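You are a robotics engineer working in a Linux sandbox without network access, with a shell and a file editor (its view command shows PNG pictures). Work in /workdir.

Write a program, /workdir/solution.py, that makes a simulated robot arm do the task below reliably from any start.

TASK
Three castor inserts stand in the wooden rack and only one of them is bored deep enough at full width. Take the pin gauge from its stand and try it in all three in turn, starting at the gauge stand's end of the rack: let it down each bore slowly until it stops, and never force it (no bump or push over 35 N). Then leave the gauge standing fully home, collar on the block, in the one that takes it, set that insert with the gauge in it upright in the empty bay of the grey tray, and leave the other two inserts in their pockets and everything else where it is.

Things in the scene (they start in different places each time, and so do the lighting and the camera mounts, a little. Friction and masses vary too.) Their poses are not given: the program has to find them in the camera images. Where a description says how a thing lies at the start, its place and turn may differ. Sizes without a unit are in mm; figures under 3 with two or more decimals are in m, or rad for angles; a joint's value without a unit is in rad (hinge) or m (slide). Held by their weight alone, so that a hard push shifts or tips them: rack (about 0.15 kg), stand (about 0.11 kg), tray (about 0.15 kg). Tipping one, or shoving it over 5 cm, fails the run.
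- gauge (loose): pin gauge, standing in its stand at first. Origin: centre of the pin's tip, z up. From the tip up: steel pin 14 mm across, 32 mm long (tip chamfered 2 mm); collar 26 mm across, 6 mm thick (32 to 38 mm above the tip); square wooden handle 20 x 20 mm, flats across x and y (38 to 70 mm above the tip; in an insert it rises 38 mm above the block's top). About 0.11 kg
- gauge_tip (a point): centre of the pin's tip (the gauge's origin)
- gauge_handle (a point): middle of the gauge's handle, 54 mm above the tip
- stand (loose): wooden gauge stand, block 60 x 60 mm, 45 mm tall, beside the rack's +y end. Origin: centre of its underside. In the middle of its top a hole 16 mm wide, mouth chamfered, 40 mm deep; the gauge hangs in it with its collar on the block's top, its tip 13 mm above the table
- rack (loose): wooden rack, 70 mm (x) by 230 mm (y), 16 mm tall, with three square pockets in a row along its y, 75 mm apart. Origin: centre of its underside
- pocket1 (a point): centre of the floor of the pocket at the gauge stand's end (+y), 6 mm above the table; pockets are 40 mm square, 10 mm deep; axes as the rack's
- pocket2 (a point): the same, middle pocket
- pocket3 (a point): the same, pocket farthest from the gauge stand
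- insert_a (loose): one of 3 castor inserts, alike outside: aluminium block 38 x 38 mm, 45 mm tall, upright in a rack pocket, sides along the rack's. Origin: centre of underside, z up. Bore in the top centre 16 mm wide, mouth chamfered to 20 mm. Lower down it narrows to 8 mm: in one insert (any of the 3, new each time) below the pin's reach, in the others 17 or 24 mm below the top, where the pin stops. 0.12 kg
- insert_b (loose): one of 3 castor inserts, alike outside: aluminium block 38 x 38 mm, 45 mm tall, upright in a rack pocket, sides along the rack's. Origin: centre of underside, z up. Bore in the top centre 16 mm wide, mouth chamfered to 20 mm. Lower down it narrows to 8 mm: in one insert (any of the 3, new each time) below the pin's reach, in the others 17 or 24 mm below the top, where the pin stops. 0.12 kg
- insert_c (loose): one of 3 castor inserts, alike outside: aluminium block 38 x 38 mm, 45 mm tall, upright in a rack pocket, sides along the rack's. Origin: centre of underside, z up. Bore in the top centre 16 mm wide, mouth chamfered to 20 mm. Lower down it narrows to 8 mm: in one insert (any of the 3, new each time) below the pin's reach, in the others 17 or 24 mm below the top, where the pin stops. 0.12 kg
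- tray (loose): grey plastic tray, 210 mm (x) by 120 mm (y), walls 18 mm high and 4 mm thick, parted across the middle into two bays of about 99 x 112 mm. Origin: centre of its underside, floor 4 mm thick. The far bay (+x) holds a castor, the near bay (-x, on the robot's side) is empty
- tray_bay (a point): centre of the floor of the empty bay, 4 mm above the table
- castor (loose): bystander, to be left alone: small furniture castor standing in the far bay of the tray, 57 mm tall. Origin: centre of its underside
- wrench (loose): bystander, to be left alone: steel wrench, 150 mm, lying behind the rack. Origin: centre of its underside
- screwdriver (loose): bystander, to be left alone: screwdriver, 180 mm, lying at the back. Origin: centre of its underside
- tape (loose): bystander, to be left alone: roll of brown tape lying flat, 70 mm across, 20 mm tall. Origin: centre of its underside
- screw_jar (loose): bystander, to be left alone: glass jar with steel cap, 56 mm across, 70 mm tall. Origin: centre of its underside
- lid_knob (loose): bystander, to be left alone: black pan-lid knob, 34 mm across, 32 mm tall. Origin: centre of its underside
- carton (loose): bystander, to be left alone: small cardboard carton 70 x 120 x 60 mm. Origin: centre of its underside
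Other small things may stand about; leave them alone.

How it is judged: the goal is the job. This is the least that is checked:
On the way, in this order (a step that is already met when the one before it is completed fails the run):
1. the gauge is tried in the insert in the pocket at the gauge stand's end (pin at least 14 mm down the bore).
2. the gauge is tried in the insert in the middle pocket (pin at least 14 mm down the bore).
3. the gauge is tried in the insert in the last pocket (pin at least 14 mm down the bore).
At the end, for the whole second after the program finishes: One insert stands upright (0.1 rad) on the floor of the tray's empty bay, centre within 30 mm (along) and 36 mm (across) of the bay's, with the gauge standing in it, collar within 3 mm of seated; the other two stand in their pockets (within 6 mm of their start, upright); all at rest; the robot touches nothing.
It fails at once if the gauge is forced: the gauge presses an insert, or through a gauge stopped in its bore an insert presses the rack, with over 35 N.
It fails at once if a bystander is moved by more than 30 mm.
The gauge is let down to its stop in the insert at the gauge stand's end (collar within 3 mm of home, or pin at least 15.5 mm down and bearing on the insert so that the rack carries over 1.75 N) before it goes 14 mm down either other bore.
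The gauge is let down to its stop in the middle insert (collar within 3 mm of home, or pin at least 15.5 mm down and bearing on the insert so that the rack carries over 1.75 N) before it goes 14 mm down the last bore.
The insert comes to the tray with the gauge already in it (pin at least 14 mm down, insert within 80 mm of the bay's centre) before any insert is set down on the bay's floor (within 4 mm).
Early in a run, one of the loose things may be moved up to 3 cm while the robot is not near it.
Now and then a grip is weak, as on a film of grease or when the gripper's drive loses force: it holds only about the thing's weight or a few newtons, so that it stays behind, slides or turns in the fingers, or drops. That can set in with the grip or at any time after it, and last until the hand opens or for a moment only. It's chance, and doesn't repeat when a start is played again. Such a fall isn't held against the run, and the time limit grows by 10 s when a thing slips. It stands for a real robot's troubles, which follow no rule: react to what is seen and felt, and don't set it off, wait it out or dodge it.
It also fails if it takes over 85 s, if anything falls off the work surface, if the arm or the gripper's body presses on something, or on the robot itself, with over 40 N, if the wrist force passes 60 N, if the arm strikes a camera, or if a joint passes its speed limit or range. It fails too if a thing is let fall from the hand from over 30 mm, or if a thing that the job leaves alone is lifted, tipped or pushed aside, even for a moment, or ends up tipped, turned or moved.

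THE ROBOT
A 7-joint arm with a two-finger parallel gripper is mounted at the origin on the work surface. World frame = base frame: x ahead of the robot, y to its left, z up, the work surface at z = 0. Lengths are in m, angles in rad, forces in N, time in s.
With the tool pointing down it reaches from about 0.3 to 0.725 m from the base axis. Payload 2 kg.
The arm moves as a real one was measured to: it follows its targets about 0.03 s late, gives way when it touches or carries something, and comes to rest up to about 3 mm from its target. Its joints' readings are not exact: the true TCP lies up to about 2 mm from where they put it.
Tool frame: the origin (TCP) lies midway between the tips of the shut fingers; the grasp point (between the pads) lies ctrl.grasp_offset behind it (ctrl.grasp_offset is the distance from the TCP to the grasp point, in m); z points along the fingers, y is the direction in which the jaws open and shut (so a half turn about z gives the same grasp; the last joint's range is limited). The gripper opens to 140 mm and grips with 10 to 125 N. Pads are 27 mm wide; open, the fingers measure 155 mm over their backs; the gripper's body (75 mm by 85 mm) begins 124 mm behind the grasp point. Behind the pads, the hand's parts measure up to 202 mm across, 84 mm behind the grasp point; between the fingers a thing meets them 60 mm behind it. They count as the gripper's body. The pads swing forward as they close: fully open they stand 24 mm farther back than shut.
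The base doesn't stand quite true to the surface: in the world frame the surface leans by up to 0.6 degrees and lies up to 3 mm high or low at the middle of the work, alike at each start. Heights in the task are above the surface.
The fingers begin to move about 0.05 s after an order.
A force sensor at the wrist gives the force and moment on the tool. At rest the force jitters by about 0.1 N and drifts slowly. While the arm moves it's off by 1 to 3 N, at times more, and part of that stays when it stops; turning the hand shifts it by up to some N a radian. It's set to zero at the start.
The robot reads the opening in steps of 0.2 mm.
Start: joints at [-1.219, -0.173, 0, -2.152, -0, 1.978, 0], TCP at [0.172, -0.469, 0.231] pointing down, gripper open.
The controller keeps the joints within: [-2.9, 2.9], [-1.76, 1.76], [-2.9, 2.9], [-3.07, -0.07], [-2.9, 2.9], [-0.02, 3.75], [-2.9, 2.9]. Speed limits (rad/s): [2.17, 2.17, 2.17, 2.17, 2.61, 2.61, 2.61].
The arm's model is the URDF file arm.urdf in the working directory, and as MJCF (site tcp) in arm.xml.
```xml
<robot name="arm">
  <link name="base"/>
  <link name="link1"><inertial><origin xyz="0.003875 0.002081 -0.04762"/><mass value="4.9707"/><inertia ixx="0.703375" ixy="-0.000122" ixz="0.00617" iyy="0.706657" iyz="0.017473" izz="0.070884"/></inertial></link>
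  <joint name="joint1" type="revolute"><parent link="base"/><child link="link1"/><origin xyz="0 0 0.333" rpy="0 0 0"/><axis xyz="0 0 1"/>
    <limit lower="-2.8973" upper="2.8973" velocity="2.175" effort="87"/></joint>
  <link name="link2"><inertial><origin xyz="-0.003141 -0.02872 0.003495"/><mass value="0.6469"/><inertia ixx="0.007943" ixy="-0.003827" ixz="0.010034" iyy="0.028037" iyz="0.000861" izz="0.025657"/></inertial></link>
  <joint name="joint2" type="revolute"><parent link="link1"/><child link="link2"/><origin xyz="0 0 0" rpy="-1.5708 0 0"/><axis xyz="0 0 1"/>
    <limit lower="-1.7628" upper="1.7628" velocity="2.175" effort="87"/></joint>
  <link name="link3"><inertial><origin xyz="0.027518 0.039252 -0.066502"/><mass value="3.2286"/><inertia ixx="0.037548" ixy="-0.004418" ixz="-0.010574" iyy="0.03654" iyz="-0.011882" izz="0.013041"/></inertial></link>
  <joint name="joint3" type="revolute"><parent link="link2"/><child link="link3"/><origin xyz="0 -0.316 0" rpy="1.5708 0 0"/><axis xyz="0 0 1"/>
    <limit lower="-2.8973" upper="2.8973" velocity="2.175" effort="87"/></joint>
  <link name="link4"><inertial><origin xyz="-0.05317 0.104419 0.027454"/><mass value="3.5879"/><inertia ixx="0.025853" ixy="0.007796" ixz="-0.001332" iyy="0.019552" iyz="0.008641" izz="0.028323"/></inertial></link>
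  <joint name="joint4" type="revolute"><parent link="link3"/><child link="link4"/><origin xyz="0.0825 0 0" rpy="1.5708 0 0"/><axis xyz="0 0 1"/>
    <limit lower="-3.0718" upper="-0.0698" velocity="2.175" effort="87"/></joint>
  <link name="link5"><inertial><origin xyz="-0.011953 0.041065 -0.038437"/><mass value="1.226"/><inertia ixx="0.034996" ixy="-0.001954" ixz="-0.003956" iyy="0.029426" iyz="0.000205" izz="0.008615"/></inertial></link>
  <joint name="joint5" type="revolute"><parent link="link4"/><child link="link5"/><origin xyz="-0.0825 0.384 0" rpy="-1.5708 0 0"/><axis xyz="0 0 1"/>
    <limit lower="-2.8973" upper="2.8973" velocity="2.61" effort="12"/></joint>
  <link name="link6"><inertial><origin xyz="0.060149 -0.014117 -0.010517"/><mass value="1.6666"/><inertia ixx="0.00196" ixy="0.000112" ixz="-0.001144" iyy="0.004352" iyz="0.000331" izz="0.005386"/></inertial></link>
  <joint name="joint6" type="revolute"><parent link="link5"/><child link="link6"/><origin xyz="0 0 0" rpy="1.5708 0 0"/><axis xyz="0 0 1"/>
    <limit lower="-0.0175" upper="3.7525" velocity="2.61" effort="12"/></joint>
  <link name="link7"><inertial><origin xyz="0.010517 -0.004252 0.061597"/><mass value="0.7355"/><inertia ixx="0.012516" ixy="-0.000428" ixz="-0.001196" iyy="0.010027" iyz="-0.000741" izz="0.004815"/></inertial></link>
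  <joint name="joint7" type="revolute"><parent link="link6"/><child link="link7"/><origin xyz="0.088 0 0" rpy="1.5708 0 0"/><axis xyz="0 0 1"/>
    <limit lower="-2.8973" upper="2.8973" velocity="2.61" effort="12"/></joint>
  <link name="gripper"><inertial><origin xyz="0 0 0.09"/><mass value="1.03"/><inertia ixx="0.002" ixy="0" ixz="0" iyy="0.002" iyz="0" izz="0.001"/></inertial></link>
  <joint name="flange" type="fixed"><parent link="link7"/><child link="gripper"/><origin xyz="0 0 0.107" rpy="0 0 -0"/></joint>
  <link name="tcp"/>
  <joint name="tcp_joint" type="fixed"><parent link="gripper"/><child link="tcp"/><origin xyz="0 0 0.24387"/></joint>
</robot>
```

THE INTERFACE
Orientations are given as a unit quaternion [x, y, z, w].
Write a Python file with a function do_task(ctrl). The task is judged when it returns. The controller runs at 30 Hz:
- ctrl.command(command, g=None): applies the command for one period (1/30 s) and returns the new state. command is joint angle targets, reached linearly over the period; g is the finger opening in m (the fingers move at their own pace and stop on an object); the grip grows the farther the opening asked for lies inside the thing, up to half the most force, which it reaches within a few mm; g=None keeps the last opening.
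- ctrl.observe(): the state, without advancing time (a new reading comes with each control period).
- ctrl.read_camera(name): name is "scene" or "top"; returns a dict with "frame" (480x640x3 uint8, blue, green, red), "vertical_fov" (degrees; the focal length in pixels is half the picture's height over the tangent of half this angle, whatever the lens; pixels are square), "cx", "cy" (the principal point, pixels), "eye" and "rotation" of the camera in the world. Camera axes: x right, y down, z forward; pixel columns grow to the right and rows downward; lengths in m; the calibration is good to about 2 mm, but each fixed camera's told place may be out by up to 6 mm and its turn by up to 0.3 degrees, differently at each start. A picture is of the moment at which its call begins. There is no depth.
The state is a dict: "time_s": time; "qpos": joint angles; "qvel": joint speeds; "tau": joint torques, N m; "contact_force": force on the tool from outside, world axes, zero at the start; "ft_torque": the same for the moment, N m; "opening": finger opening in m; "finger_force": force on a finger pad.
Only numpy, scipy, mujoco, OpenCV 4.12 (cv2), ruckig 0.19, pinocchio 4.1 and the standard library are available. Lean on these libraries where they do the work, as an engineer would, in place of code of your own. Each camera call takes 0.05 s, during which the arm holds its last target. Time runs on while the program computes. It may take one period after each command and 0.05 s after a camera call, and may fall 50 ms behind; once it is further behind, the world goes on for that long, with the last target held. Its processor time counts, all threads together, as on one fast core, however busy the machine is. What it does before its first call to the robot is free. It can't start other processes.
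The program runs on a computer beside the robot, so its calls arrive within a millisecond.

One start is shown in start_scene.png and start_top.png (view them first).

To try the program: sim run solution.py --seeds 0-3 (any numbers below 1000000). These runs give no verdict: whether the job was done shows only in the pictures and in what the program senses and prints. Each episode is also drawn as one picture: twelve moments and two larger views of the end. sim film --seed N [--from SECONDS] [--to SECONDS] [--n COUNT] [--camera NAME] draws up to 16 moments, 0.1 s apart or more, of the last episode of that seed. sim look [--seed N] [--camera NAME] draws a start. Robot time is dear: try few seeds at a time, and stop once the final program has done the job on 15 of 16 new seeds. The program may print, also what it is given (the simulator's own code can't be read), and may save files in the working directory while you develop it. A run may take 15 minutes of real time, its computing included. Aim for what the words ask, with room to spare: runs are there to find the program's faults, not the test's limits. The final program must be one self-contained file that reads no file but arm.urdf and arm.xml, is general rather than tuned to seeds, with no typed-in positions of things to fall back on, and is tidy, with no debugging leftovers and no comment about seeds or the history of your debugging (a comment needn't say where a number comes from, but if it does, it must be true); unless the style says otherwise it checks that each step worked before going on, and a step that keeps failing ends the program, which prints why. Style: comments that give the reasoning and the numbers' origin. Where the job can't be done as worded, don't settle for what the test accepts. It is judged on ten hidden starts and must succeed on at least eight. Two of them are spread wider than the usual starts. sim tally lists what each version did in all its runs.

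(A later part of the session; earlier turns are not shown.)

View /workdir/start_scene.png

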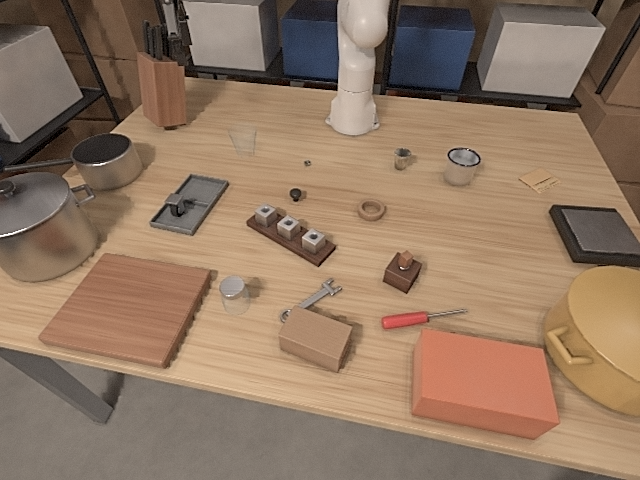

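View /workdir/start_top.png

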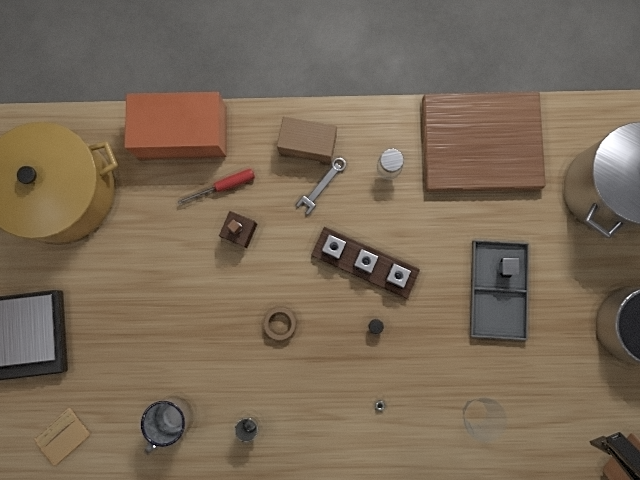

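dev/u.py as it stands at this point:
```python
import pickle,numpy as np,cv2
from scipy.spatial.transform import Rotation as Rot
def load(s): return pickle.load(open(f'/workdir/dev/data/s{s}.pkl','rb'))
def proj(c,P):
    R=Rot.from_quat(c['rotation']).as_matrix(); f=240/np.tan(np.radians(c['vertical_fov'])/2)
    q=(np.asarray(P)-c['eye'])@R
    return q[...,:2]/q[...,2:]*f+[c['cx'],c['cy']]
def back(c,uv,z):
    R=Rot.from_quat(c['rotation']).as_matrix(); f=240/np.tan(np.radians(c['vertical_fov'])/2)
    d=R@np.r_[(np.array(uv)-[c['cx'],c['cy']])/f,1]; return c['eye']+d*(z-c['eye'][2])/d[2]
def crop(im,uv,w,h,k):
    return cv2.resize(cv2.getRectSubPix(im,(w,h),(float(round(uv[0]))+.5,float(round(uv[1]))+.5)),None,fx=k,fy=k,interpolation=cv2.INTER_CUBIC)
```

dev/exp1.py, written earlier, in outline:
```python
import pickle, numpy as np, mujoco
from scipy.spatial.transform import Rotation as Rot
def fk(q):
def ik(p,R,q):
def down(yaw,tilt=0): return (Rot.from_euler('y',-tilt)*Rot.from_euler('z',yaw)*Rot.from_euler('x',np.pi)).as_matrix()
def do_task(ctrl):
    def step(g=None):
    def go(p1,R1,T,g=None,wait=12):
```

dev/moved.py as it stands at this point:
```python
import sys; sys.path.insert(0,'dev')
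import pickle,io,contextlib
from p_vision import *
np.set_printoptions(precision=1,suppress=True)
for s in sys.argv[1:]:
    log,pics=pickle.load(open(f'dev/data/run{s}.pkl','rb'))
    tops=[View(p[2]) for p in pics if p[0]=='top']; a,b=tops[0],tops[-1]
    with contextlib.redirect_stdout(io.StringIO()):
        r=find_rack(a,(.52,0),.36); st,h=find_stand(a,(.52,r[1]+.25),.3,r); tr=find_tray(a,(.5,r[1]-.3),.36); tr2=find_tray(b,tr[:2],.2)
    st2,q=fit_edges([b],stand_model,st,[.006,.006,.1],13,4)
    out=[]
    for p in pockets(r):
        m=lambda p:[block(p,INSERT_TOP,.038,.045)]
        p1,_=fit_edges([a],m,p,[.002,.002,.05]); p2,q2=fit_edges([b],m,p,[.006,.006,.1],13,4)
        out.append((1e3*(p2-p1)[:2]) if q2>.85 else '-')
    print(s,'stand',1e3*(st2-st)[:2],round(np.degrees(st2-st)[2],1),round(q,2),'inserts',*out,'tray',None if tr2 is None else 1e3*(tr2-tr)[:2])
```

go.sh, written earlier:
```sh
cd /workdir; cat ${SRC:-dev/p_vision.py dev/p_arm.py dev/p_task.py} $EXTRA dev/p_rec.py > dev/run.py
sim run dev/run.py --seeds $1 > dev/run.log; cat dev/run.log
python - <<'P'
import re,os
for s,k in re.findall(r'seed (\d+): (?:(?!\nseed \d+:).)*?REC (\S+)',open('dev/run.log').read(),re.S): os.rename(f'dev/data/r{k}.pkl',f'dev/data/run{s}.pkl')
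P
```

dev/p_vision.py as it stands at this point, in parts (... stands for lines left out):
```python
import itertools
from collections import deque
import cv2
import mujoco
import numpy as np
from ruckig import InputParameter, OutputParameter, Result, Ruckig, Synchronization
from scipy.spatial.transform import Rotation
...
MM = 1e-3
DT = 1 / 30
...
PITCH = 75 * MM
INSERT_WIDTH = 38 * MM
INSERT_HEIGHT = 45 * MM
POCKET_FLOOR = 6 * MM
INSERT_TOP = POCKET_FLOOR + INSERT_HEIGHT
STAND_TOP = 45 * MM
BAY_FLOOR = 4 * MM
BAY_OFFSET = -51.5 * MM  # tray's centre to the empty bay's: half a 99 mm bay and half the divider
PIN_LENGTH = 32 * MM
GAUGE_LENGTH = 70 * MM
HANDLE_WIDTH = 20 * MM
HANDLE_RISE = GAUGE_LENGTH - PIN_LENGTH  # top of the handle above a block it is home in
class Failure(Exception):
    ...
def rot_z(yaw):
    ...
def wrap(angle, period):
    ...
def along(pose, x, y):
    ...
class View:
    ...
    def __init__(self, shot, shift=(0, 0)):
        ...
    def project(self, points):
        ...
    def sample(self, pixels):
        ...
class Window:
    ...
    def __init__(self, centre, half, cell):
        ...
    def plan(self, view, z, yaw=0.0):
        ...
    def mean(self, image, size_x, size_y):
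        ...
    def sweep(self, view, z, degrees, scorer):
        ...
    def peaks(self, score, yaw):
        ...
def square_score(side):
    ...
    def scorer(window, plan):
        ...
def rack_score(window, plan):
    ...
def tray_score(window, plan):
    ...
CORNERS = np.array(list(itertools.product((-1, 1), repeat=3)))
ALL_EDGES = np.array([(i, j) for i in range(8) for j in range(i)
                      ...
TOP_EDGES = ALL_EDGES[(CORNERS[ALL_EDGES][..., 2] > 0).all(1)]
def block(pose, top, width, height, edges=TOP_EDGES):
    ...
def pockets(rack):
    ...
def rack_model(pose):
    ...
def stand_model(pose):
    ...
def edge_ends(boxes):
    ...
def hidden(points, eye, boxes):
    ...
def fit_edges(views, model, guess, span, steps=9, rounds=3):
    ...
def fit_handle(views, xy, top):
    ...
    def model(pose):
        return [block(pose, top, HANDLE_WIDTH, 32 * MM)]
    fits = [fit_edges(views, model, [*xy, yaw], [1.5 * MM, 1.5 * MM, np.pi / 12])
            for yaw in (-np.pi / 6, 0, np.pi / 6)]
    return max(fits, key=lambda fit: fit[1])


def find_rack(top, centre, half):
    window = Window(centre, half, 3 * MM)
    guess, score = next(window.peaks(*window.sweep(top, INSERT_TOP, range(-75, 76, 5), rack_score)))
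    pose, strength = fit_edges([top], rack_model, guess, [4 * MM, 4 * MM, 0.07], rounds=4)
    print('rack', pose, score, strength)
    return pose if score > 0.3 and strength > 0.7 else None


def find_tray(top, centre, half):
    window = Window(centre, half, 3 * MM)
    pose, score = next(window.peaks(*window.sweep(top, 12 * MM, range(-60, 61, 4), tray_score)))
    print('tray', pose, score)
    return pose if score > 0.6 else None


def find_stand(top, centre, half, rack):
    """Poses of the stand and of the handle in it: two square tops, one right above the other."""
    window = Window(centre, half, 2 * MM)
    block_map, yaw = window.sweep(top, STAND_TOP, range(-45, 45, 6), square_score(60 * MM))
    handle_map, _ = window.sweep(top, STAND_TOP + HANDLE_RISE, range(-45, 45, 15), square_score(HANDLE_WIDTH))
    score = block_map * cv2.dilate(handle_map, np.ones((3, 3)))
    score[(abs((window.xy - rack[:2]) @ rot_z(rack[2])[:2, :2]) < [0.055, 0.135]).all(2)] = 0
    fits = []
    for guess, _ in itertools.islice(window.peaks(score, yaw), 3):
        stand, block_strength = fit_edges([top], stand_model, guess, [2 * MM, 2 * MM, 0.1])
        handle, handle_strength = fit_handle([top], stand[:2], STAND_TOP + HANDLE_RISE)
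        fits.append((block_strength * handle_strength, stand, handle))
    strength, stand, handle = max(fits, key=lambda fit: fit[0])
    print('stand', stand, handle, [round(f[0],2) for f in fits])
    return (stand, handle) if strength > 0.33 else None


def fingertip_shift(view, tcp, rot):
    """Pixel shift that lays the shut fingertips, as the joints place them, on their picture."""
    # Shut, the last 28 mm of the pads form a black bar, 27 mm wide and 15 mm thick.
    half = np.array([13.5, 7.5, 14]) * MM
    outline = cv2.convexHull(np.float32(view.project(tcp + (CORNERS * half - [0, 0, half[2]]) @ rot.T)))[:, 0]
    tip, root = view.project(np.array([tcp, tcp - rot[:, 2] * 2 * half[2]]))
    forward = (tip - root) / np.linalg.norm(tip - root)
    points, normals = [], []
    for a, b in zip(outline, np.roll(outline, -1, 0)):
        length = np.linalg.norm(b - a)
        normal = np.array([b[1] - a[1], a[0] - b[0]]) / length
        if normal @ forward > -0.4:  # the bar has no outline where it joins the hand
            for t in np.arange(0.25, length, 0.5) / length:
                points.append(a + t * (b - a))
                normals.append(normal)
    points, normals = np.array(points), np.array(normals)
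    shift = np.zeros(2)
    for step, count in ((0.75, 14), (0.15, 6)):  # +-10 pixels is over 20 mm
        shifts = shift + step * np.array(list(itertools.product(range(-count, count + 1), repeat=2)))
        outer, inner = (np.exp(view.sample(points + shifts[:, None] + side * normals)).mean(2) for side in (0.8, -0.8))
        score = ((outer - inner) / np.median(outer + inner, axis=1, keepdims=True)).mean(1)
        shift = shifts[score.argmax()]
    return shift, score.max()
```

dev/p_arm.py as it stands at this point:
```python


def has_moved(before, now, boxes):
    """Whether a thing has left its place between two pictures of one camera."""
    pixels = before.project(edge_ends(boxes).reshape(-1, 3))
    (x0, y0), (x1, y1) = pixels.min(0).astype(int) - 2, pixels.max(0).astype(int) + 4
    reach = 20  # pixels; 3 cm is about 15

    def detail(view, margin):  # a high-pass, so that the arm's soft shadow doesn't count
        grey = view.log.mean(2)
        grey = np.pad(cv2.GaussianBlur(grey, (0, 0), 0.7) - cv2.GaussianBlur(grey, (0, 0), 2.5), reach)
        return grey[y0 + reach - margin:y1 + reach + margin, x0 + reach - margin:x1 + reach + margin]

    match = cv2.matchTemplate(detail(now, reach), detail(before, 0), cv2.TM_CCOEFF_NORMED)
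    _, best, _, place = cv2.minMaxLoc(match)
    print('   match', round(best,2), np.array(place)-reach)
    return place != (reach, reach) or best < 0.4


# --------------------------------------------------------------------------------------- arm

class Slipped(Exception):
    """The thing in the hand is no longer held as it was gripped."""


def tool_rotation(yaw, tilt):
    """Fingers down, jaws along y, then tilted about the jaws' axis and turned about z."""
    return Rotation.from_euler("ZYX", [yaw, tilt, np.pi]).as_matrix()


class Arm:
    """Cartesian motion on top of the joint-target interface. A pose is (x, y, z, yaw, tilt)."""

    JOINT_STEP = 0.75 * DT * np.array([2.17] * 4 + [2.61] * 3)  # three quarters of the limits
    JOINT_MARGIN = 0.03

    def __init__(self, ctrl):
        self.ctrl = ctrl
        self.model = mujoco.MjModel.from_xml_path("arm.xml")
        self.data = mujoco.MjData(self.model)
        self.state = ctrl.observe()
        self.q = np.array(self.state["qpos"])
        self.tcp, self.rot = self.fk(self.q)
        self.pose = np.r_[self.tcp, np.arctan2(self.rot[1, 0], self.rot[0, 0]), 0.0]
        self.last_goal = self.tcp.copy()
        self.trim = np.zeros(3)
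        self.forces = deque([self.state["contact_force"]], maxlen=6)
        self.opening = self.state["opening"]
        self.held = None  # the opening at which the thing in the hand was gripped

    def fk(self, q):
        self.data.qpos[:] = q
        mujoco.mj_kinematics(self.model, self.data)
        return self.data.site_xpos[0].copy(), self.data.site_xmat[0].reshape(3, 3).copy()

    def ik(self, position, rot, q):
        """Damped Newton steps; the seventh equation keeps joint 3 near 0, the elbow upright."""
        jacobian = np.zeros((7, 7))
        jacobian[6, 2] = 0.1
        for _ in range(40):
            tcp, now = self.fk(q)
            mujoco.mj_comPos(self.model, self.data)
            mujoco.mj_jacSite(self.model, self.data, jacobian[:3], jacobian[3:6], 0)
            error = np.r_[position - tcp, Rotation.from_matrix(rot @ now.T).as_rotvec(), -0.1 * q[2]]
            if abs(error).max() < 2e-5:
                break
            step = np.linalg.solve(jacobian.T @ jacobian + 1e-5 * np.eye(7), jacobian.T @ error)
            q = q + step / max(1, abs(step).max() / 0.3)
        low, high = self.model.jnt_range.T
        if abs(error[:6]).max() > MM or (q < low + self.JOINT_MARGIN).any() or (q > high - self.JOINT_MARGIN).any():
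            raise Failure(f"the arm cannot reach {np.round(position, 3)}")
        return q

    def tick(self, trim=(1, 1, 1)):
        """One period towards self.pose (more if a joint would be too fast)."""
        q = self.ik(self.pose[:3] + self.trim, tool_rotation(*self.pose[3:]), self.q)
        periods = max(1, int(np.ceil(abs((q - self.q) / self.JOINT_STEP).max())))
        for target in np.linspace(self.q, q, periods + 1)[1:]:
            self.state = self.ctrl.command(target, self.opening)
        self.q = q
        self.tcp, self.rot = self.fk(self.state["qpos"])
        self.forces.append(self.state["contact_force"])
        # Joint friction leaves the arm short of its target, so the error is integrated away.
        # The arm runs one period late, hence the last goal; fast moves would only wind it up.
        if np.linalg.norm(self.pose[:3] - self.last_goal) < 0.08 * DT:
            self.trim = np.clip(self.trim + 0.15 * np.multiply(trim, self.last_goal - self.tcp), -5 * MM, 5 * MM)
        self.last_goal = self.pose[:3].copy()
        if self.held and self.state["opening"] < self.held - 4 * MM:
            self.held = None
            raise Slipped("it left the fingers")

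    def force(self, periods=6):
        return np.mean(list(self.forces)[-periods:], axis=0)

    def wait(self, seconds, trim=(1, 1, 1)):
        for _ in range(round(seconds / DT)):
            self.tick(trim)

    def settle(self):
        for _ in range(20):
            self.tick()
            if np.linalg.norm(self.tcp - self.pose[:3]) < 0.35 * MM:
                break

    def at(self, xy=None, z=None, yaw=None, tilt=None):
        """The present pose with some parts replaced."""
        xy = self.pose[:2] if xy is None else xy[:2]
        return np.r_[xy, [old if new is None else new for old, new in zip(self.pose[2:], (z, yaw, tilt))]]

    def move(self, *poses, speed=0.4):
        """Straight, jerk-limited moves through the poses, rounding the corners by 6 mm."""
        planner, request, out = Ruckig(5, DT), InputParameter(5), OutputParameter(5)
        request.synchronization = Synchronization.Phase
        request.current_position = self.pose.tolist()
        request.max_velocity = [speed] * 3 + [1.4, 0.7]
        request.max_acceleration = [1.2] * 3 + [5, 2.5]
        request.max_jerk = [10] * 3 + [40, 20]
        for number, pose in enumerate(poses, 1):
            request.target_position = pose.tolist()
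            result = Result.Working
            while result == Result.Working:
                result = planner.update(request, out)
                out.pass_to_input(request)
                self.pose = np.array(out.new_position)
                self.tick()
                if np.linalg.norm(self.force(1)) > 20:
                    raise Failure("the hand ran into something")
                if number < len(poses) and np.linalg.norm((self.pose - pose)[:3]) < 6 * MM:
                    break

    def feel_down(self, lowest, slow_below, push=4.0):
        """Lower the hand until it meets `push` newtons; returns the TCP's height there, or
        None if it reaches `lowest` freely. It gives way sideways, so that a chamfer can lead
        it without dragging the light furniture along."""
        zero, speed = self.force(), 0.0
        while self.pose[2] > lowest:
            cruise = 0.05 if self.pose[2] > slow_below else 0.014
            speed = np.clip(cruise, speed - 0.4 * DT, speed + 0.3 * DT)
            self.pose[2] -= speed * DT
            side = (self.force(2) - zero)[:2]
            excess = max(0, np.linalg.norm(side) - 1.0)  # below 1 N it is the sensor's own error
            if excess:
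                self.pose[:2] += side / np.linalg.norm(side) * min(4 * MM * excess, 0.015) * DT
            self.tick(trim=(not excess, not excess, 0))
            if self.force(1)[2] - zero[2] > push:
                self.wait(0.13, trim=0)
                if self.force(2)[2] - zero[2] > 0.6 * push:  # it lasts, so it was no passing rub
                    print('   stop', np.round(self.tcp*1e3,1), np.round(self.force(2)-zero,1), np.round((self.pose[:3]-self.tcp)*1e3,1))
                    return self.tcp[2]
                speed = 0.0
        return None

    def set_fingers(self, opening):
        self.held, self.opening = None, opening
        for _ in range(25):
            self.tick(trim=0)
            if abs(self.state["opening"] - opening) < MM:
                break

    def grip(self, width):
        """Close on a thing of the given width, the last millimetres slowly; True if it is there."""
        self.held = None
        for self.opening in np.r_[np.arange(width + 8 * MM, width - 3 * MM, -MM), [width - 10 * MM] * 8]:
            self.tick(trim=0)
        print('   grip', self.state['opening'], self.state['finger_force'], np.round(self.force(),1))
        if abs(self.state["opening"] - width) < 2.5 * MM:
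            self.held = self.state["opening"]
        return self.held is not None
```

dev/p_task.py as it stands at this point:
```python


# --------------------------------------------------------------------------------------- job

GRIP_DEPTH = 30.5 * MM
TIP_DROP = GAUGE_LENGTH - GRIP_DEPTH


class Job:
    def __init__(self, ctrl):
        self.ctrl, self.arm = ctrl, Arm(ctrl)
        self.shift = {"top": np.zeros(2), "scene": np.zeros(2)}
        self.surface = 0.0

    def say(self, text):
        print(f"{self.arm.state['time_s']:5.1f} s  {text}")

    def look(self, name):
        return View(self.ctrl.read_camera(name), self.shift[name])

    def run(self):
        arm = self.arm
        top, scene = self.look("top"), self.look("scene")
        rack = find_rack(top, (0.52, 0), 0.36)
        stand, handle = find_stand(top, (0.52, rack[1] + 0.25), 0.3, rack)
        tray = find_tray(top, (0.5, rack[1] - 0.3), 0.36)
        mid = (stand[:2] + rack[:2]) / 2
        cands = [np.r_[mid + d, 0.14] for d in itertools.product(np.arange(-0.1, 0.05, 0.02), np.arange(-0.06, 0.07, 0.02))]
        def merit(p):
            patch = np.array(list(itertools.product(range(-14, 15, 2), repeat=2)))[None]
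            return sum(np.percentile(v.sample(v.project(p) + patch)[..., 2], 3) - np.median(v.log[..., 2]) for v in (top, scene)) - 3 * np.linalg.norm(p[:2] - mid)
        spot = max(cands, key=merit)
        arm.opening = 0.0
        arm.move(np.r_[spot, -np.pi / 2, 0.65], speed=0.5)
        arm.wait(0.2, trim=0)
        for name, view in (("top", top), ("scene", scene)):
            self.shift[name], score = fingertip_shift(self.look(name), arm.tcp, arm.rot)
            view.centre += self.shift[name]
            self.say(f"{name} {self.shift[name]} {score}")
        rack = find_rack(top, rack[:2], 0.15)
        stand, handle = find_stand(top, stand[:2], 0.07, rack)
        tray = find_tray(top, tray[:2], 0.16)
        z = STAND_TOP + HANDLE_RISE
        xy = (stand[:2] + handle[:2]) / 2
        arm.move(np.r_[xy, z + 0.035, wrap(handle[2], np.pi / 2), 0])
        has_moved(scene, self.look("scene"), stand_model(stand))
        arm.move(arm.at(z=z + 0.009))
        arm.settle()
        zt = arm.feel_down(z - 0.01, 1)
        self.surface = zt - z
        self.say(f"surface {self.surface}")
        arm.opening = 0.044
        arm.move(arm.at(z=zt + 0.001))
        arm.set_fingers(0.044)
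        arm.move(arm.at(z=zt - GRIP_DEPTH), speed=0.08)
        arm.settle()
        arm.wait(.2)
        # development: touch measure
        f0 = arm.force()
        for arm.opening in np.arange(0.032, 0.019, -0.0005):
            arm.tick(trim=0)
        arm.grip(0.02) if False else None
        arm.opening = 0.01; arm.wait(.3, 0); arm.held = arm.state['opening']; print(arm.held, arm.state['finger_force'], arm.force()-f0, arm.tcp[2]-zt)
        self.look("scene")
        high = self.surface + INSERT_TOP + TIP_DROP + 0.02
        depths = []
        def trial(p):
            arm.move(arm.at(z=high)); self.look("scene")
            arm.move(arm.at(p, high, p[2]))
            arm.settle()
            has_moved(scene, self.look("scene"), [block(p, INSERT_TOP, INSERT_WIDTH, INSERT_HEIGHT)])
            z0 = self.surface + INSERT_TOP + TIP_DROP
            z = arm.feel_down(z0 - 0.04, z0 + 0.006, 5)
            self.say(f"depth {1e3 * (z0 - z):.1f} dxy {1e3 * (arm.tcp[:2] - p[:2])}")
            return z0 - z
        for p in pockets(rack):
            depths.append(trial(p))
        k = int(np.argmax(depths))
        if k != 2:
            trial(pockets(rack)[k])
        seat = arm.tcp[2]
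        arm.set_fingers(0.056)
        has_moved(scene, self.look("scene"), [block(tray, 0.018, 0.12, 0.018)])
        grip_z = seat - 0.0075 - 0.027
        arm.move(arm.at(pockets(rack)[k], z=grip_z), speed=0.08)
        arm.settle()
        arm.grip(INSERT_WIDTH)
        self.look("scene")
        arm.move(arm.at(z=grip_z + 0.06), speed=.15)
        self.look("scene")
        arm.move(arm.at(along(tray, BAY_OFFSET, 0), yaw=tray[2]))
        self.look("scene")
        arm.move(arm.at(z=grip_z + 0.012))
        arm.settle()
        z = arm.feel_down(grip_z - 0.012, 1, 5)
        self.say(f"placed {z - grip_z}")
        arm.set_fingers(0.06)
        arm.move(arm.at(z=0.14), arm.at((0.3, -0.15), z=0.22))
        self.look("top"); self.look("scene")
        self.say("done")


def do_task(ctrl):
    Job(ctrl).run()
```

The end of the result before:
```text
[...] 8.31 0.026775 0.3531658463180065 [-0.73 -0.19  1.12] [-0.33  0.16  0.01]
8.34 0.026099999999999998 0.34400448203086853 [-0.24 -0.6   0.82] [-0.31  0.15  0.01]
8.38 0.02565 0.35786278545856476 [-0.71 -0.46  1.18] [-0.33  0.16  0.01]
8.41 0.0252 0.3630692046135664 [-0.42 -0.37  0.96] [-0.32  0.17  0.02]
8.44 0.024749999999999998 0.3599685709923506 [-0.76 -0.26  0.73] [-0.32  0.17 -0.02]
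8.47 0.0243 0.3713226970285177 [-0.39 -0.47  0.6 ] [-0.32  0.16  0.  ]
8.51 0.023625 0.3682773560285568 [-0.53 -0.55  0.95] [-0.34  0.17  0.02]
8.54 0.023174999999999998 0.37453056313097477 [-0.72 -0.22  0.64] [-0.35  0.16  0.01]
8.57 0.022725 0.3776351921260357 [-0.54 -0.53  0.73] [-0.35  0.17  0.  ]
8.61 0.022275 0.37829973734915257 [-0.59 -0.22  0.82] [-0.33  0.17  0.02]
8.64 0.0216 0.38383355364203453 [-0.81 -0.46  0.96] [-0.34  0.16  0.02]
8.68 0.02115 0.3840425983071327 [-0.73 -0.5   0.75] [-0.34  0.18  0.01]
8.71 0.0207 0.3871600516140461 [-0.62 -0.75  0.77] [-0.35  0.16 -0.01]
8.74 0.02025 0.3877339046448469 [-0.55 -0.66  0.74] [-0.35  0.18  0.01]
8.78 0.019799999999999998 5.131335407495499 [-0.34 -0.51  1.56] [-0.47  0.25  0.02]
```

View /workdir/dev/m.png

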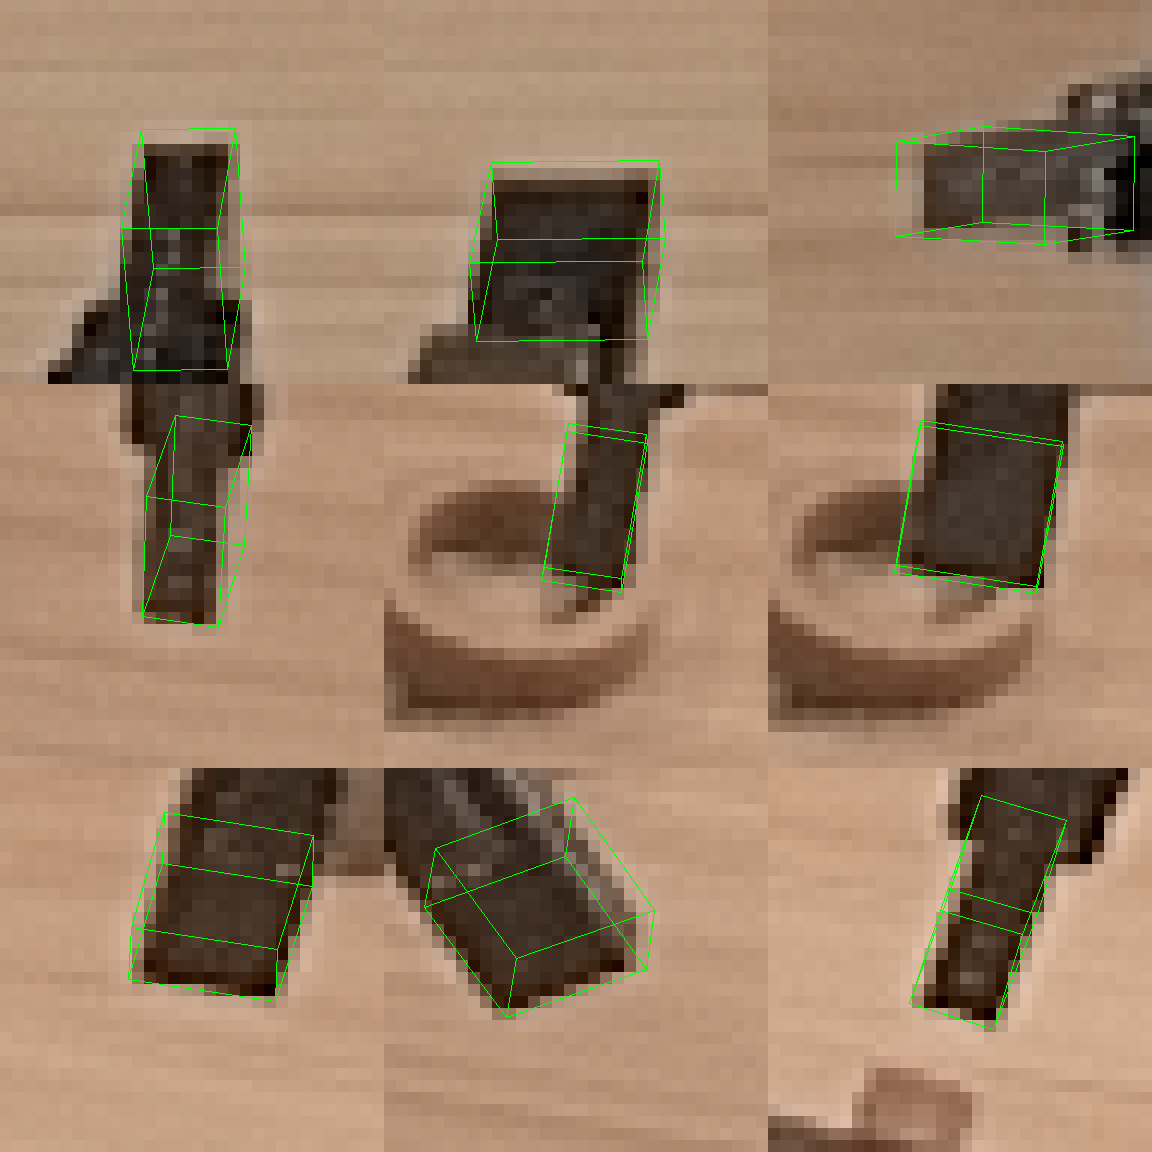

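```bash
cd /workdir; cat > dev/t5.py <<'E'
import sys; sys.path.insert(0,'dev')
from u import *
from exp1 import fk
from p_vision import *
np.set_printoptions(precision=2,suppress=True)
log,pics=pickle.load(open('dev/data/run0.pkl','rb'))
_,pe=pickle.load(open('dev/data/exp1.pkl','rb'))
T=[(pe[2][0],pe[2][1]['top']),(pe[3][0],pe[3][1]['top']),pics[2][1:]]; S=[(pe[i][0],pe[i][1]['scene']) for i in (1,2,3,5)]+[pics[3][1:],pics[4][1:]]
def meas(v,p,R):
    half=np.array([13.5,7.5,12])*MM
    o=cv2.convexHull(np.float32(v.project(p+(CORNERS*half-[0,0,half[2]])@R.T)))[:,0]
    tip,root=v.project(np.array([p,p-R[:,2]*.028])); f=(tip-root); sc=np.linalg.norm(f)/28; f/=np.linalg.norm(f); out=[]
    for a,b in zip(o,np.roll(o,-1,0)):
        L=np.linalg.norm(b-a); n=np.array([b[1]-a[1],a[0]-b[0]])/L
        if n@f<-.4 or L<4: continue
        t=np.linspace(.25,.75,9)[:,None]; ac=np.arange(-4,3,.1)
        pr=np.exp(v.sample((a+t*(b-a))[:,None]+ac[:,None]*n)).mean((0,2)); g=pr[16:]-pr[:-16]; w=np.maximum(g-.6*g.max(),0)
        out.append((n,(w@ac[8:-8])/w.sum(),max(0,n@f)*sc,L))
    return out
for L,sh in ((T,(-1.8,-3.3)),(S,(.3,-3.7))):
  A=[];y=[]
  for st,d in L:
    for n,off,c,l in meas(View(d,sh),*fk(st['qpos'])): A.append([*n,1,c]); y.append(off); print(n,round(off,2),round(c,2),round(l,1))
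    print()
  x=np.linalg.lstsq(np.array(A),y)[0]; print('shift',x[:2]+sh,'grow px',x[2],'len mm',x[3],'res',np.array(A)@x-y)
E
python dev/t5.py
```

```text
[0.99 0.17] 0.71 0.0 7.4
[-1.    0.08] 0.79 0.0 11.8
[-0.98 -0.2 ] -0.48 0.0 7.3
[-0.01 -1.  ] -1.39 0.3 7.8
[ 1.   -0.07] -0.85 0.08 11.7

[0.99 0.17] -0.89 0.01 7.3
[-1.    0.09] 0.62 0.0 6.6
[-0.98 -0.21] -0.55 0.01 7.3
[-0.01 -1.  ] -1.4 0.3 14.0
[ 1.   -0.07] -0.57 0.08 6.5

[0.15 0.99] 1.24 0.0 6.4
[-0.05  1.  ] -0.68 0.06 12.5
[-1.   -0.01] -2.2 0.26 7.9
[-0.18 -0.98] -0.86 0.0 6.3
[ 0.06 -1.  ] 0.76 0.0 12.6

shift [-1.8  -3.19] grow px 0.0750796692806379 len mm -6.026138747807904 res [-0.65 -0.7   0.51 -0.45  0.44  0.94 -0.53  0.57 -0.44  0.16 -1.08  0.52
  0.7   0.81 -0.79]
[1.   0.06] -2.15 0.0 8.6
[0.95 0.3 ] -1.16 0.09 7.2
[-0.14  0.99] 0.19 0.36 6.4
[-1.   -0.04] 0.26 0.0 8.6
[-0.94 -0.33] 0.95 0.0 7.2

[0.98 0.17] 0.53 0.0 10.8
[-0.15  0.99] 0.08 0.44 6.7
[-0.99 -0.17] -0.95 0.0 10.7

[0.98 0.18] 0.45 0.0 10.7
[-0.15  0.99] -0.14 0.44 12.0
[-0.99 -0.17] -0.97 0.0 10.7

[1.   0.02] 0.67 0.0 4.3
[0.95 0.31] 0.07 0.01 8.6
[-0.15  0.99] 0.06 0.35 12.4
[-1.   -0.06] -0.83 0.08 4.3
[-0.96 -0.27] -1.2 0.01 8.5

[0.99 0.13] -1.16 0.28 5.0
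[0.32 0.95] -0.26 0.39 12.3
[-0.8  0.6] 0.44 0.01 9.8
[ 0.81 -0.58] -1.19 0.01 9.8

[0.96 0.3 ] 0.43 0.0 8.2
[0.93 0.36] 0.25 0.0 8.7
[-0.29  0.96] -0.19 0.36 7.3
[-0.95 -0.31] -0.96 0.01 8.2
[-0.94 -0.34] -1.0 0.0 8.7

shift [ 0.22 -2.18] grow px -0.30004800760297073 len mm -3.2726931317439223 res [ 1.85  0.95 -0.15 -0.55 -1.67 -0.64 -0.32  0.47 -0.56 -0.09  0.48 -1.02
 -0.   -0.01  0.24  0.54  0.06  0.09  0.21 -0.07 -0.36 -0.08  0.18  0.21
  0.24]
```

```bash
cd /workdir; python - <<'E'
s=open('dev/p_vision.py').read()
s=s.replace("""    # Shut, the last 28 mm of the pads form a black bar, 27 mm wide and 15 mm thick.
    half = np.array([13.5, 7.5, 14]) * MM""","""    # Shut, the last 20 mm of the pads form a dark bar of 27 x 15 mm. In the pictures the
    # bright background bleeds about 1 mm into each side of it.
    half = np.array([12.5, 6.5, 10]) * MM""")
a=s.index('def find_rack'); b=s.index('def fingertip_shift')
s=s[:a]+'''def find_rack(top, centre, half):
    window = Window(centre, half, 3 * MM)
    guess, score = next(window.peaks(*window.sweep(top, INSERT_TOP, range(-75, 76, 5), rack_score)))
    pose, strength = fit_edges([top], rack_model, guess, [4 * MM, 4 * MM, 0.07], rounds=4)
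    if score < 0.25 or strength < 0.7:  # half of what a rack in plain view gives
        raise Failure("cannot see the rack")
    return pose


def find_tray(top, centre, half):
    window = Window(centre, half, 3 * MM)
    pose, score = next(window.peaks(*window.sweep(top, 12 * MM, range(-60, 61, 4), tray_score)))
    if score < 0.5:  # 1 is a perfect grey rectangle
        raise Failure("cannot see the tray")
    return pose


def find_gauged_block(top, centre, half, width, height, model, keep_out=None):
    """A square block with the gauge home in it: two square tops, one right above the other.
    Returns the poses of block and handle, and the product of their edge strengths."""
    window = Window(centre, half, 2 * MM)
    block_map, yaw = window.sweep(top, height, range(-45, 45, 6), square_score(width))
    handle_map, _ = window.sweep(top, height + HANDLE_RISE, range(-45, 45, 15), square_score(HANDLE_WIDTH))
    score = block_map * cv2.dilate(handle_map, np.ones((3, 3)))
    if keep_out:
        score[keep_out(window.xy)] = 0
    fits = []
    for guess, _ in itertools.islice(window.peaks(score, yaw), 3):
        pose, block_strength = fit_edges([top], model, guess, [2 * MM, 2 * MM, 0.1])
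        handle, handle_strength = fit_handle([top], pose[:2], height + HANDLE_RISE)
        fits.append((pose, handle, block_strength * handle_strength))
    return max(fits, key=lambda fit: fit[2])


def within(pose, half_x, half_y):
    """Test for points inside a rectangle around a pose."""
    return lambda xy: (abs((xy - pose[:2]) @ rot_z(pose[2])[:2, :2]) < [half_x, half_y]).all(-1)


def find_stand(top, centre, half, rack):
    stand, handle, strength = find_gauged_block(top, centre, half, 60 * MM, STAND_TOP, stand_model,
                                                keep_out=within(rack, 0.055, 0.135))
    if strength < 0.33:  # stands gave 0.47 and more, the best look-alikes about 0.3
        raise Failure("cannot see the gauge in its stand")
    return stand, handle


'''+s[b:]
open('dev/p_vision.py','w').write(s)
s=open('dev/p_arm.py').read()
s=s.replace("def move(self, *poses, speed=0.4):","def move(self, *poses, speed=0.35):")
s=s.replace("""        request.max_acceleration = [1.2] * 3 + [5, 2.5]
        request.max_jerk = [10] * 3 + [40, 20]""","""        push = 0.5 if self.held else 1.0  # gently with a load
        request.max_acceleration = [push] * 3 + [4 * push, 2 * push]
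        request.max_jerk = [6 * push] * 3 + [30 * push, 15 * push]""")
s=s.replace("cruise = 0.05 if","cruise = 0.03 if")
s=s.replace("""        for self.opening in np.r_[np.arange(width + 8 * MM, width - 3 * MM, -MM), [width - 10 * MM] * 8]:
            self.tick(trim=0)
""","""        first=None; t0=self.state['ft_torque']; f0=self.force()
        for self.opening in np.r_[np.arange(width + 10 * MM, width - 5 * MM, -0.7 * MM), [width - 10 * MM] * 6]:
            self.tick(trim=0)
            if first is None and self.state['finger_force']>.05: first=self.state['opening']; print('   first touch', round(1e3*(first-width)/2,1), self.state['ft_torque']-t0)
""")
s=s.replace("if abs(self.state[\"opening\"] - width) < 2.5 * MM:","if -4 * MM < self.state[\"opening\"] - width < MM:  # the pads give about 2.5 mm")
open('dev/p_arm.py','w').write(s)
E
cat > dev/p_task.py <<'E'


# --------------------------------------------------------------------------------------- job

GRIP_DEPTH = 30.5 * MM
TIP_DROP = GAUGE_LENGTH - GRIP_DEPTH
INSERT_GRIP = 27 * MM


class Job:
    def __init__(self, ctrl):
        self.ctrl, self.arm = ctrl, Arm(ctrl)
        self.shift = {"top": np.zeros(2), "scene": np.zeros(2)}
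        self.surface = 0.0

    def say(self, text):
        print(f"{self.arm.state['time_s']:5.1f} s  {text}")

    def look(self, name):
        return View(self.ctrl.read_camera(name), self.shift[name])

    def survey(self):
        arm = self.arm
        self.top, self.scene = top, scene = self.look("top"), self.look("scene")
        self.rack = rack = find_rack(top, (0.52, 0), 0.36)
        self.stand, self.handle = find_stand(top, (0.52, rack[1] + 0.25), 0.3, rack)
        self.tray = find_tray(top, (0.5, rack[1] - 0.3), 0.36)
        mid = (self.stand[:2] + rack[:2]) / 2
        cands = [np.r_[mid + d, 0.14] for d in itertools.product(np.arange(-0.1, 0.05, 0.02), np.arange(-0.06, 0.07, 0.02))]
        def merit(p):
            patch = np.array(list(itertools.product(range(-14, 15, 2), repeat=2)))[None]
            return sum(np.percentile(v.sample(v.project(p) + patch)[..., 2], 3) - np.median(v.log[..., 2]) for v in (top, scene)) - 3 * np.linalg.norm(p[:2] - mid)
        spot = max(cands, key=merit)
        arm.opening = 0.0
        found = {"top": [], "scene": []}
        for tilt in (0.7, -0.7):
            arm.move(np.r_[spot, -np.pi / 2, tilt], speed=0.5)
            arm.wait(0.3, trim=0)
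            for name in found:
                shift, score = fingertip_shift(self.look(name), arm.tcp, arm.rot)
                found[name].append(shift)
                self.say(f"{name} {shift} {score:.2f}")
        for name, view in (("top", top), ("scene", scene)):
            self.shift[name] = np.mean(found[name], 0)
            view.centre += self.shift[name]
        self.locate(True)

    def locate(self, stand):
        self.rack = find_rack(self.top, self.rack[:2], 0.17)
        self.tray = find_tray(self.top, self.tray[:2], 0.18)
        if stand:
            self.stand, self.handle = find_stand(self.top, self.stand[:2], 0.09, self.rack)
        self.say(f"rack {self.rack} stand {self.stand} handle {self.handle} tray {self.tray}")

    def step_aside(self):
        arm = self.arm
        bearing = np.arctan2(arm.pose[1], arm.pose[0])
        arm.move(arm.at(z=max(arm.pose[2], 0.17)), arm.at(0.3 * np.array([np.cos(bearing), np.sin(bearing)]), 0.24))
        arm.wait(0.1)
        self.top, self.scene = self.look("top"), self.look("scene")

    def feel_handle(self, pose, highest, lowest):
        arm = self.arm
        arm.opening = 0
        arm.move(arm.at(z=max(arm.pose[2], highest + 0.03)), np.r_[pose[:2], highest + 0.03, wrap(pose[2], np.pi / 2), 0])
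        arm.move(arm.at(z=highest + 0.009))
        arm.settle()
        return arm.feel_down(lowest - 0.008, 1, 3)

    def grip_gauge(self, top):
        arm = self.arm
        arm.move(arm.at(z=top + 0.002))
        arm.set_fingers(0.044)
        arm.move(arm.at(z=top - GRIP_DEPTH), speed=0.06)
        arm.settle()
        return arm.grip(HANDLE_WIDTH)

    def run(self):
        arm = self.arm
        self.survey()
        z = STAND_TOP + HANDLE_RISE
        arm.move(np.r_[self.handle[:2], z + 0.035, wrap(self.handle[2], np.pi / 2), 0])
        if has_moved(self.scene, self.look("scene"), stand_model(self.stand)):
            self.step_aside(); self.locate(True)
        self.handle[:2] = (self.handle[:2] + self.stand[:2]) / 2
        zt = self.feel_handle(self.handle, z, z)
        self.surface = zt - z
        self.say(f"surface {self.surface}")
        self.grip_gauge(zt)
        high = self.surface + INSERT_TOP + TIP_DROP + 0.03
        depths = []
        def trial(i):
            p = pockets(self.rack)[i]
            arm.move(arm.at(z=high), speed=0.08); self.look("scene")
            arm.move(arm.at(p, high, p[2]))
            if has_moved(self.scene, self.look("scene"), [block(p, INSERT_TOP, INSERT_WIDTH, INSERT_HEIGHT)]):
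                self.step_aside(); self.locate(False); p = pockets(self.rack)[i]
                arm.move(arm.at(p, high + .03, p[2]), arm.at(p, high, p[2]))
            arm.settle()
            z0 = self.surface + INSERT_TOP + TIP_DROP
            z = arm.feel_down(z0 - 0.04, z0 + 0.004, 5)
            self.say(f"depth {1e3 * (z0 - z):.1f} dxy {1e3 * (arm.tcp[:2] - p[:2])}")
            return z0 - z
        try:
            for i in range(3):
                depths.append(trial(i))
            k = int(np.argmax(depths))
            if k != 2:
                trial(k)
            seat = arm.tcp[2]
            arm.set_fingers(0.056)
            if has_moved(self.scene, self.look("scene"), [block(self.tray, 0.018, 0.12, 0.018)]):
                self.say("TRAY MOVED")
            grip_z = seat - 0.0075 - 0.027
            arm.move(arm.at(pockets(self.rack)[k], z=grip_z), speed=0.06)
            arm.settle()
            arm.grip(INSERT_WIDTH)
            self.look("scene")
            arm.move(arm.at(z=grip_z + 0.07), speed=.08)
            self.look("scene")
            arm.move(arm.at(along(self.tray, BAY_OFFSET, 0), yaw=self.tray[2]))
            self.look("scene")
            arm.move(arm.at(z=grip_z + 0.035), speed=.1)
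            arm.settle()
            z = arm.feel_down(grip_z - 0.012, grip_z + .005, 5)
            self.say(f"placed {z - grip_z}")
            arm.set_fingers(0.06)
        except Slipped:
            self.say("SLIPPED"); self.look("scene")
        self.step_aside()
        self.say("done")


def do_task(ctrl):
    Job(ctrl).run()
E
bash dev/go.sh 2-7 | grep -v -e stop -e drawn; python dev/moved.py 2 3 4 5 6 7
```

```text
seed 2: ran (50.88 s, 0.39 s of it while the program computed)
  peaks (forces smoothed over 0.04 s; joint_speed as a share of its limit): {'wrist_N': 6.68, 'joint_speed': 0.74}
  printed:
      2.5 s  top [ 0.9  -2.85] 0.24
      2.5 s  scene [ 1.2 -0.3] 0.55
      5.4 s  top [-1.2 -3.3] 0.41
      5.4 s  scene [3.   0.15] 0.61
      5.4 s  rack [ 0.6584 -0.0808 -0.164 ] stand [0.5906 0.2353 0.2618] handle [0.5902 0.2357 0.3272] tray [ 0.53   -0.4284  0.    ]
       match 0.99 [0 0]
     10.1 s  surface -0.0003823679836129218
       first touch 0.9 [-0.0639 -0.0442 -0.0086]
       grip 0.017775 60.8432400226593 [ 0.1 -0.1  0.7]
       match 0.98 [0 0]
     20.0 s  depth 32.3 dxy [ 0.3168 -0.0033]
       match 0.98 [0 0]
     25.3 s  depth 17.4 dxy [ 0.3413 -0.0991]
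       match 0.98 [0 0]
     31.4 s  depth 24.3 dxy [ 0.2548 -0.1589]
       match 0.95 [0 0]
     38.0 s  depth 32.2 dxy [0.3355 0.039 ]
       match 0.85 [0 0]
       first touch 0.6 [ 0.0338 -0.0131 -0.0065]
       grip 0.03555 61.47805318236351 [0.3 0.6 1. ]
     47.1 s  placed -0.0007919071637804455
     49.5 s  done
    REC 0.46934
seed 3: ran (49.75 s, 0.57 s of it while the program computed)
  peaks (forces smoothed over 0.04 s; joint_speed as a share of its limit): {'wrist_N': 5.62, 'joint_speed': 0.67}
  printed:
      2.6 s  top [ 2.1 -0.9] 0.28
      2.6 s  scene [-0.45  0.3 ] 0.49
      5.5 s  top [ 0.45 -1.2 ] 0.37
      5.5 s  scene [1.2  0.75] 0.51
      5.5 s  rack [ 0.6488 -0.0417 -0.2793] stand [ 0.6469  0.2194 -0.2618] handle [ 0.6461  0.2201 -0.5236] tray [ 0.521  -0.3533  0.1396]
       match 0.98 [0 0]
      9.5 s  surface -0.0005977072684073687
       first touch 0.6 [ 0.0348 -0.03    0.0155]
       grip 0.017775 60.84333310107468 [-0.2 -0.2  0.4]
       match 0.97 [0 0]
     19.2 s  depth 32.0 dxy [0.4018 0.033 ]
       match 0.96 [0 0]
     24.5 s  depth 17.0 dxy [ 0.3279 -0.016 ]
       match 0.94 [0 0]
     30.1 s  depth 23.9 dxy [ 0.3367 -0.1509]
       match 0.95 [0 0]
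     36.8 s  depth 32.0 dxy [0.3538 0.0347]
       match 0.96 [0 0]
       first touch 0.6 [ 0.2413 -0.0097  0.0041]
       grip 0.03555 61.54106363654137 [0.2 0.9 0.7]
     45.9 s  placed -0.0007115367739828661
     48.2 s  done
    REC 0.48342
seed 4: ran (49.1 s, 0.62 s of it while the program computed)
  peaks (forces smoothed over 0.04 s; joint_speed as a share of its limit): {'wrist_N': 7.32, 'joint_speed': 0.76}
  printed:
      2.6 s  top [-0.75  0.6 ] 0.40
      2.6 s  scene [-0.75 -3.45] 0.49
      5.5 s  top [-2.4  -0.15] 0.38
      5.5 s  scene [ 0.9 -3. ] 0.31
      5.5 s  rack [ 0.4316 -0.1184 -0.5411] stand [ 0.5673  0.1157 -0.4762] handle [ 0.5672  0.116  -0.576 ] tray [ 0.458  -0.358  -0.0698]
       match 0.96 [0 0]
      9.5 s  surface -0.00031732565462895546
       first touch 0.2 [ 0.0933 -0.0798 -0.0023]
       grip 0.017775 60.842775106430054 [0.2 0.2 1. ]
       match 0.98 [0 0]
     18.1 s  depth 18.2 dxy [ 0.8496 -0.2291]
       match 0.99 [0 0]
     24.5 s  depth 32.8 dxy [ 0.5929 -0.2356]
       match 0.99 [0 0]
     30.5 s  depth 24.8 dxy [ 0.8167 -0.4965]
       match 0.99 [0 0]
     37.2 s  depth 32.8 dxy [ 0.8145 -0.1198]
       match 1.0 [0 0]
       first touch 0.6 [-0.3018  0.1766  0.0467]
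       grip 0.035775 61.64300546050072 [0.5 0.1 0.3]
     45.6 s  placed -0.001357727407327234
     47.7 s  done
    REC 0.46060
seed 5: ran (43.53 s, 0.35 s of it while the program computed)
  peaks (forces smoothed over 0.04 s; joint_speed as a share of its limit): {'wrist_N': 6.49, 'joint_speed': 0.72}
  printed:
      2.7 s  top [ 1.05 -0.75] 0.30
      2.7 s  scene [-2.1 -1.5] 0.52
      5.6 s  top [-0.9  -0.45] 0.54
      5.6 s  scene [-0.45 -1.05] 0.64
      5.6 s  rack [0.6835 0.0498 0.2793] stand [0.4576 0.2471 0.3665] handle [0.458  0.2479 0.6545] tray [ 0.461  -0.2772  0.    ]
       match 0.99 [0 0]
     10.6 s  surface 0.00024038224993226665
       first touch -0.1 [0.0865 0.1183 0.0137]
       grip 0.017775 60.83812952041626 [-0.1 -0.5  0.7]
       match 0.98 [0 0]
     19.3 s  depth 17.9 dxy [ 0.3292 -0.0034]
       match 0.98 [0 0]
     25.3 s  depth 25.0 dxy [0.2954 0.0116]
       match 0.98 [0 0]
     31.8 s  depth 32.9 dxy [0.4932 0.0939]
       match 0.78 [0 0]
       first touch 0.2 [ 0.3683  0.0177 -0.0375]
       grip 0.03555 61.59678652882576 [ 0.6 -0.1  0.3]
     40.1 s  placed -0.00033167845939130816
     42.1 s  done
    REC 0.46977
seed 6: ran (43.18 s, 0.63 s of it while the program computed)
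  peaks (forces smoothed over 0.04 s; joint_speed as a share of its limit): {'wrist_N': 6.04, 'joint_speed': 0.73}
  printed:
      2.8 s  top [1.2 0. ] 0.22
      2.8 s  scene [-0.75 -0.15] 0.49
      5.7 s  top [-0.45 -0.15] 0.33
      5.7 s  scene [0.9 0.3] 0.52
      5.7 s  rack [ 0.6042 -0.0506  0.0873] stand [0.4988 0.2269 0.0874] handle [0.4974 0.2268 0.5105] tray [ 0.44   -0.2256 -0.0698]
       match 0.99 [0 0]
     10.7 s  surface 4.9784425712198765e-05
       first touch 0.2 [ 0.0663  0.0206 -0.012 ]
       grip 0.017775 60.845848470926285 [-0.5 -0.5  0.8]
       match 0.98 [0 0]
     19.8 s  depth 24.3 dxy [0.3673 0.0001]
       match 0.98 [0 0]
     25.1 s  depth 17.4 dxy [ 0.4366 -0.0798]
       match 0.95 [0 0]
     31.6 s  depth 32.2 dxy [ 0.3491 -0.0847]
       match 0.27 [0 0]
     31.8 s  TRAY MOVED
       first touch -0.1 [-0.1955  0.2008 -0.0608]
       grip 0.03555 61.610127836465836 [-0.2 -0.1  0.3]
     39.8 s  placed -0.0005415676901762735
     41.8 s  done
    REC 0.49665
seed 7: ran (50.27 s, 0.62 s of it while the program computed)
  peaks (forces smoothed over 0.04 s; joint_speed as a share of its limit): {'wrist_N': 6.94, 'joint_speed': 0.72}
  printed:
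      3.1 s  top [1.95 0.15] 0.31
      3.1 s  scene [ 1.35 -2.1 ] 0.33
      6.0 s  top [ 0.15 -0.45] 0.47
      6.0 s  scene [ 3.15 -1.8 ] 0.29
      6.0 s  rack [0.534  0.138  0.4293] stand [0.349  0.3111 0.2618] handle [0.3504 0.311  0.2094] tray [ 0.458  -0.1794 -0.0698]
       match 0.99 [0 0]
     10.6 s  surface 0.0008435524498475316
       first touch 0.2 [-0.0144  0.0872 -0.047 ]
       grip 0.017775 60.84574073553085 [-0.2  0.2  1. ]
       match 0.98 [0 0]
     20.1 s  depth 32.4 dxy [0.5171 0.1539]
       match 0.98 [0 0]
     25.7 s  depth 17.7 dxy [0.4634 0.1068]
       match 0.98 [0 0]
     31.5 s  depth 24.9 dxy [0.434  0.1037]
       match 0.98 [0 0]
     38.1 s  depth 32.4 dxy [0.4261 0.275 ]
       match 0.98 [0 0]
       first touch 0.2 [-0.1041 -0.0996 -0.0355]
       grip 0.03555 61.49451211094856 [-0.1 -0.1  0.4]
     46.9 s  placed -0.0010634716032326165
     48.9 s  done
    REC 0.45706
6 run
2 stand [1.6 0.4] -2.3 0.66 inserts - [-0.6 -0.6] [-1.  -0.5] tray [0. 0.]
3 stand [-0.2  0.2] -0.8 0.69 inserts - [-0.6 -0.6] [-0.4 -1. ] tray [0. 0.]
4 stand [0. 0.] 0.0 0.61 inserts [0.  0.1] - [ 0.1 -0.1] tray [0. 0.]
5 stand [0. 0.] 0.0 0.96 inserts [-0.2 -0. ] [-0.6 -0.4] - tray [0. 0.]
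6 stand [0. 0.] 0.0 0.62 inserts [0. 0.] [0. 0.] - tray [0. 0.]
7 stand [0. 0.] 0.0 0.91 inserts - [0. 0.] [0. 0.] tray [0. 0.]
```

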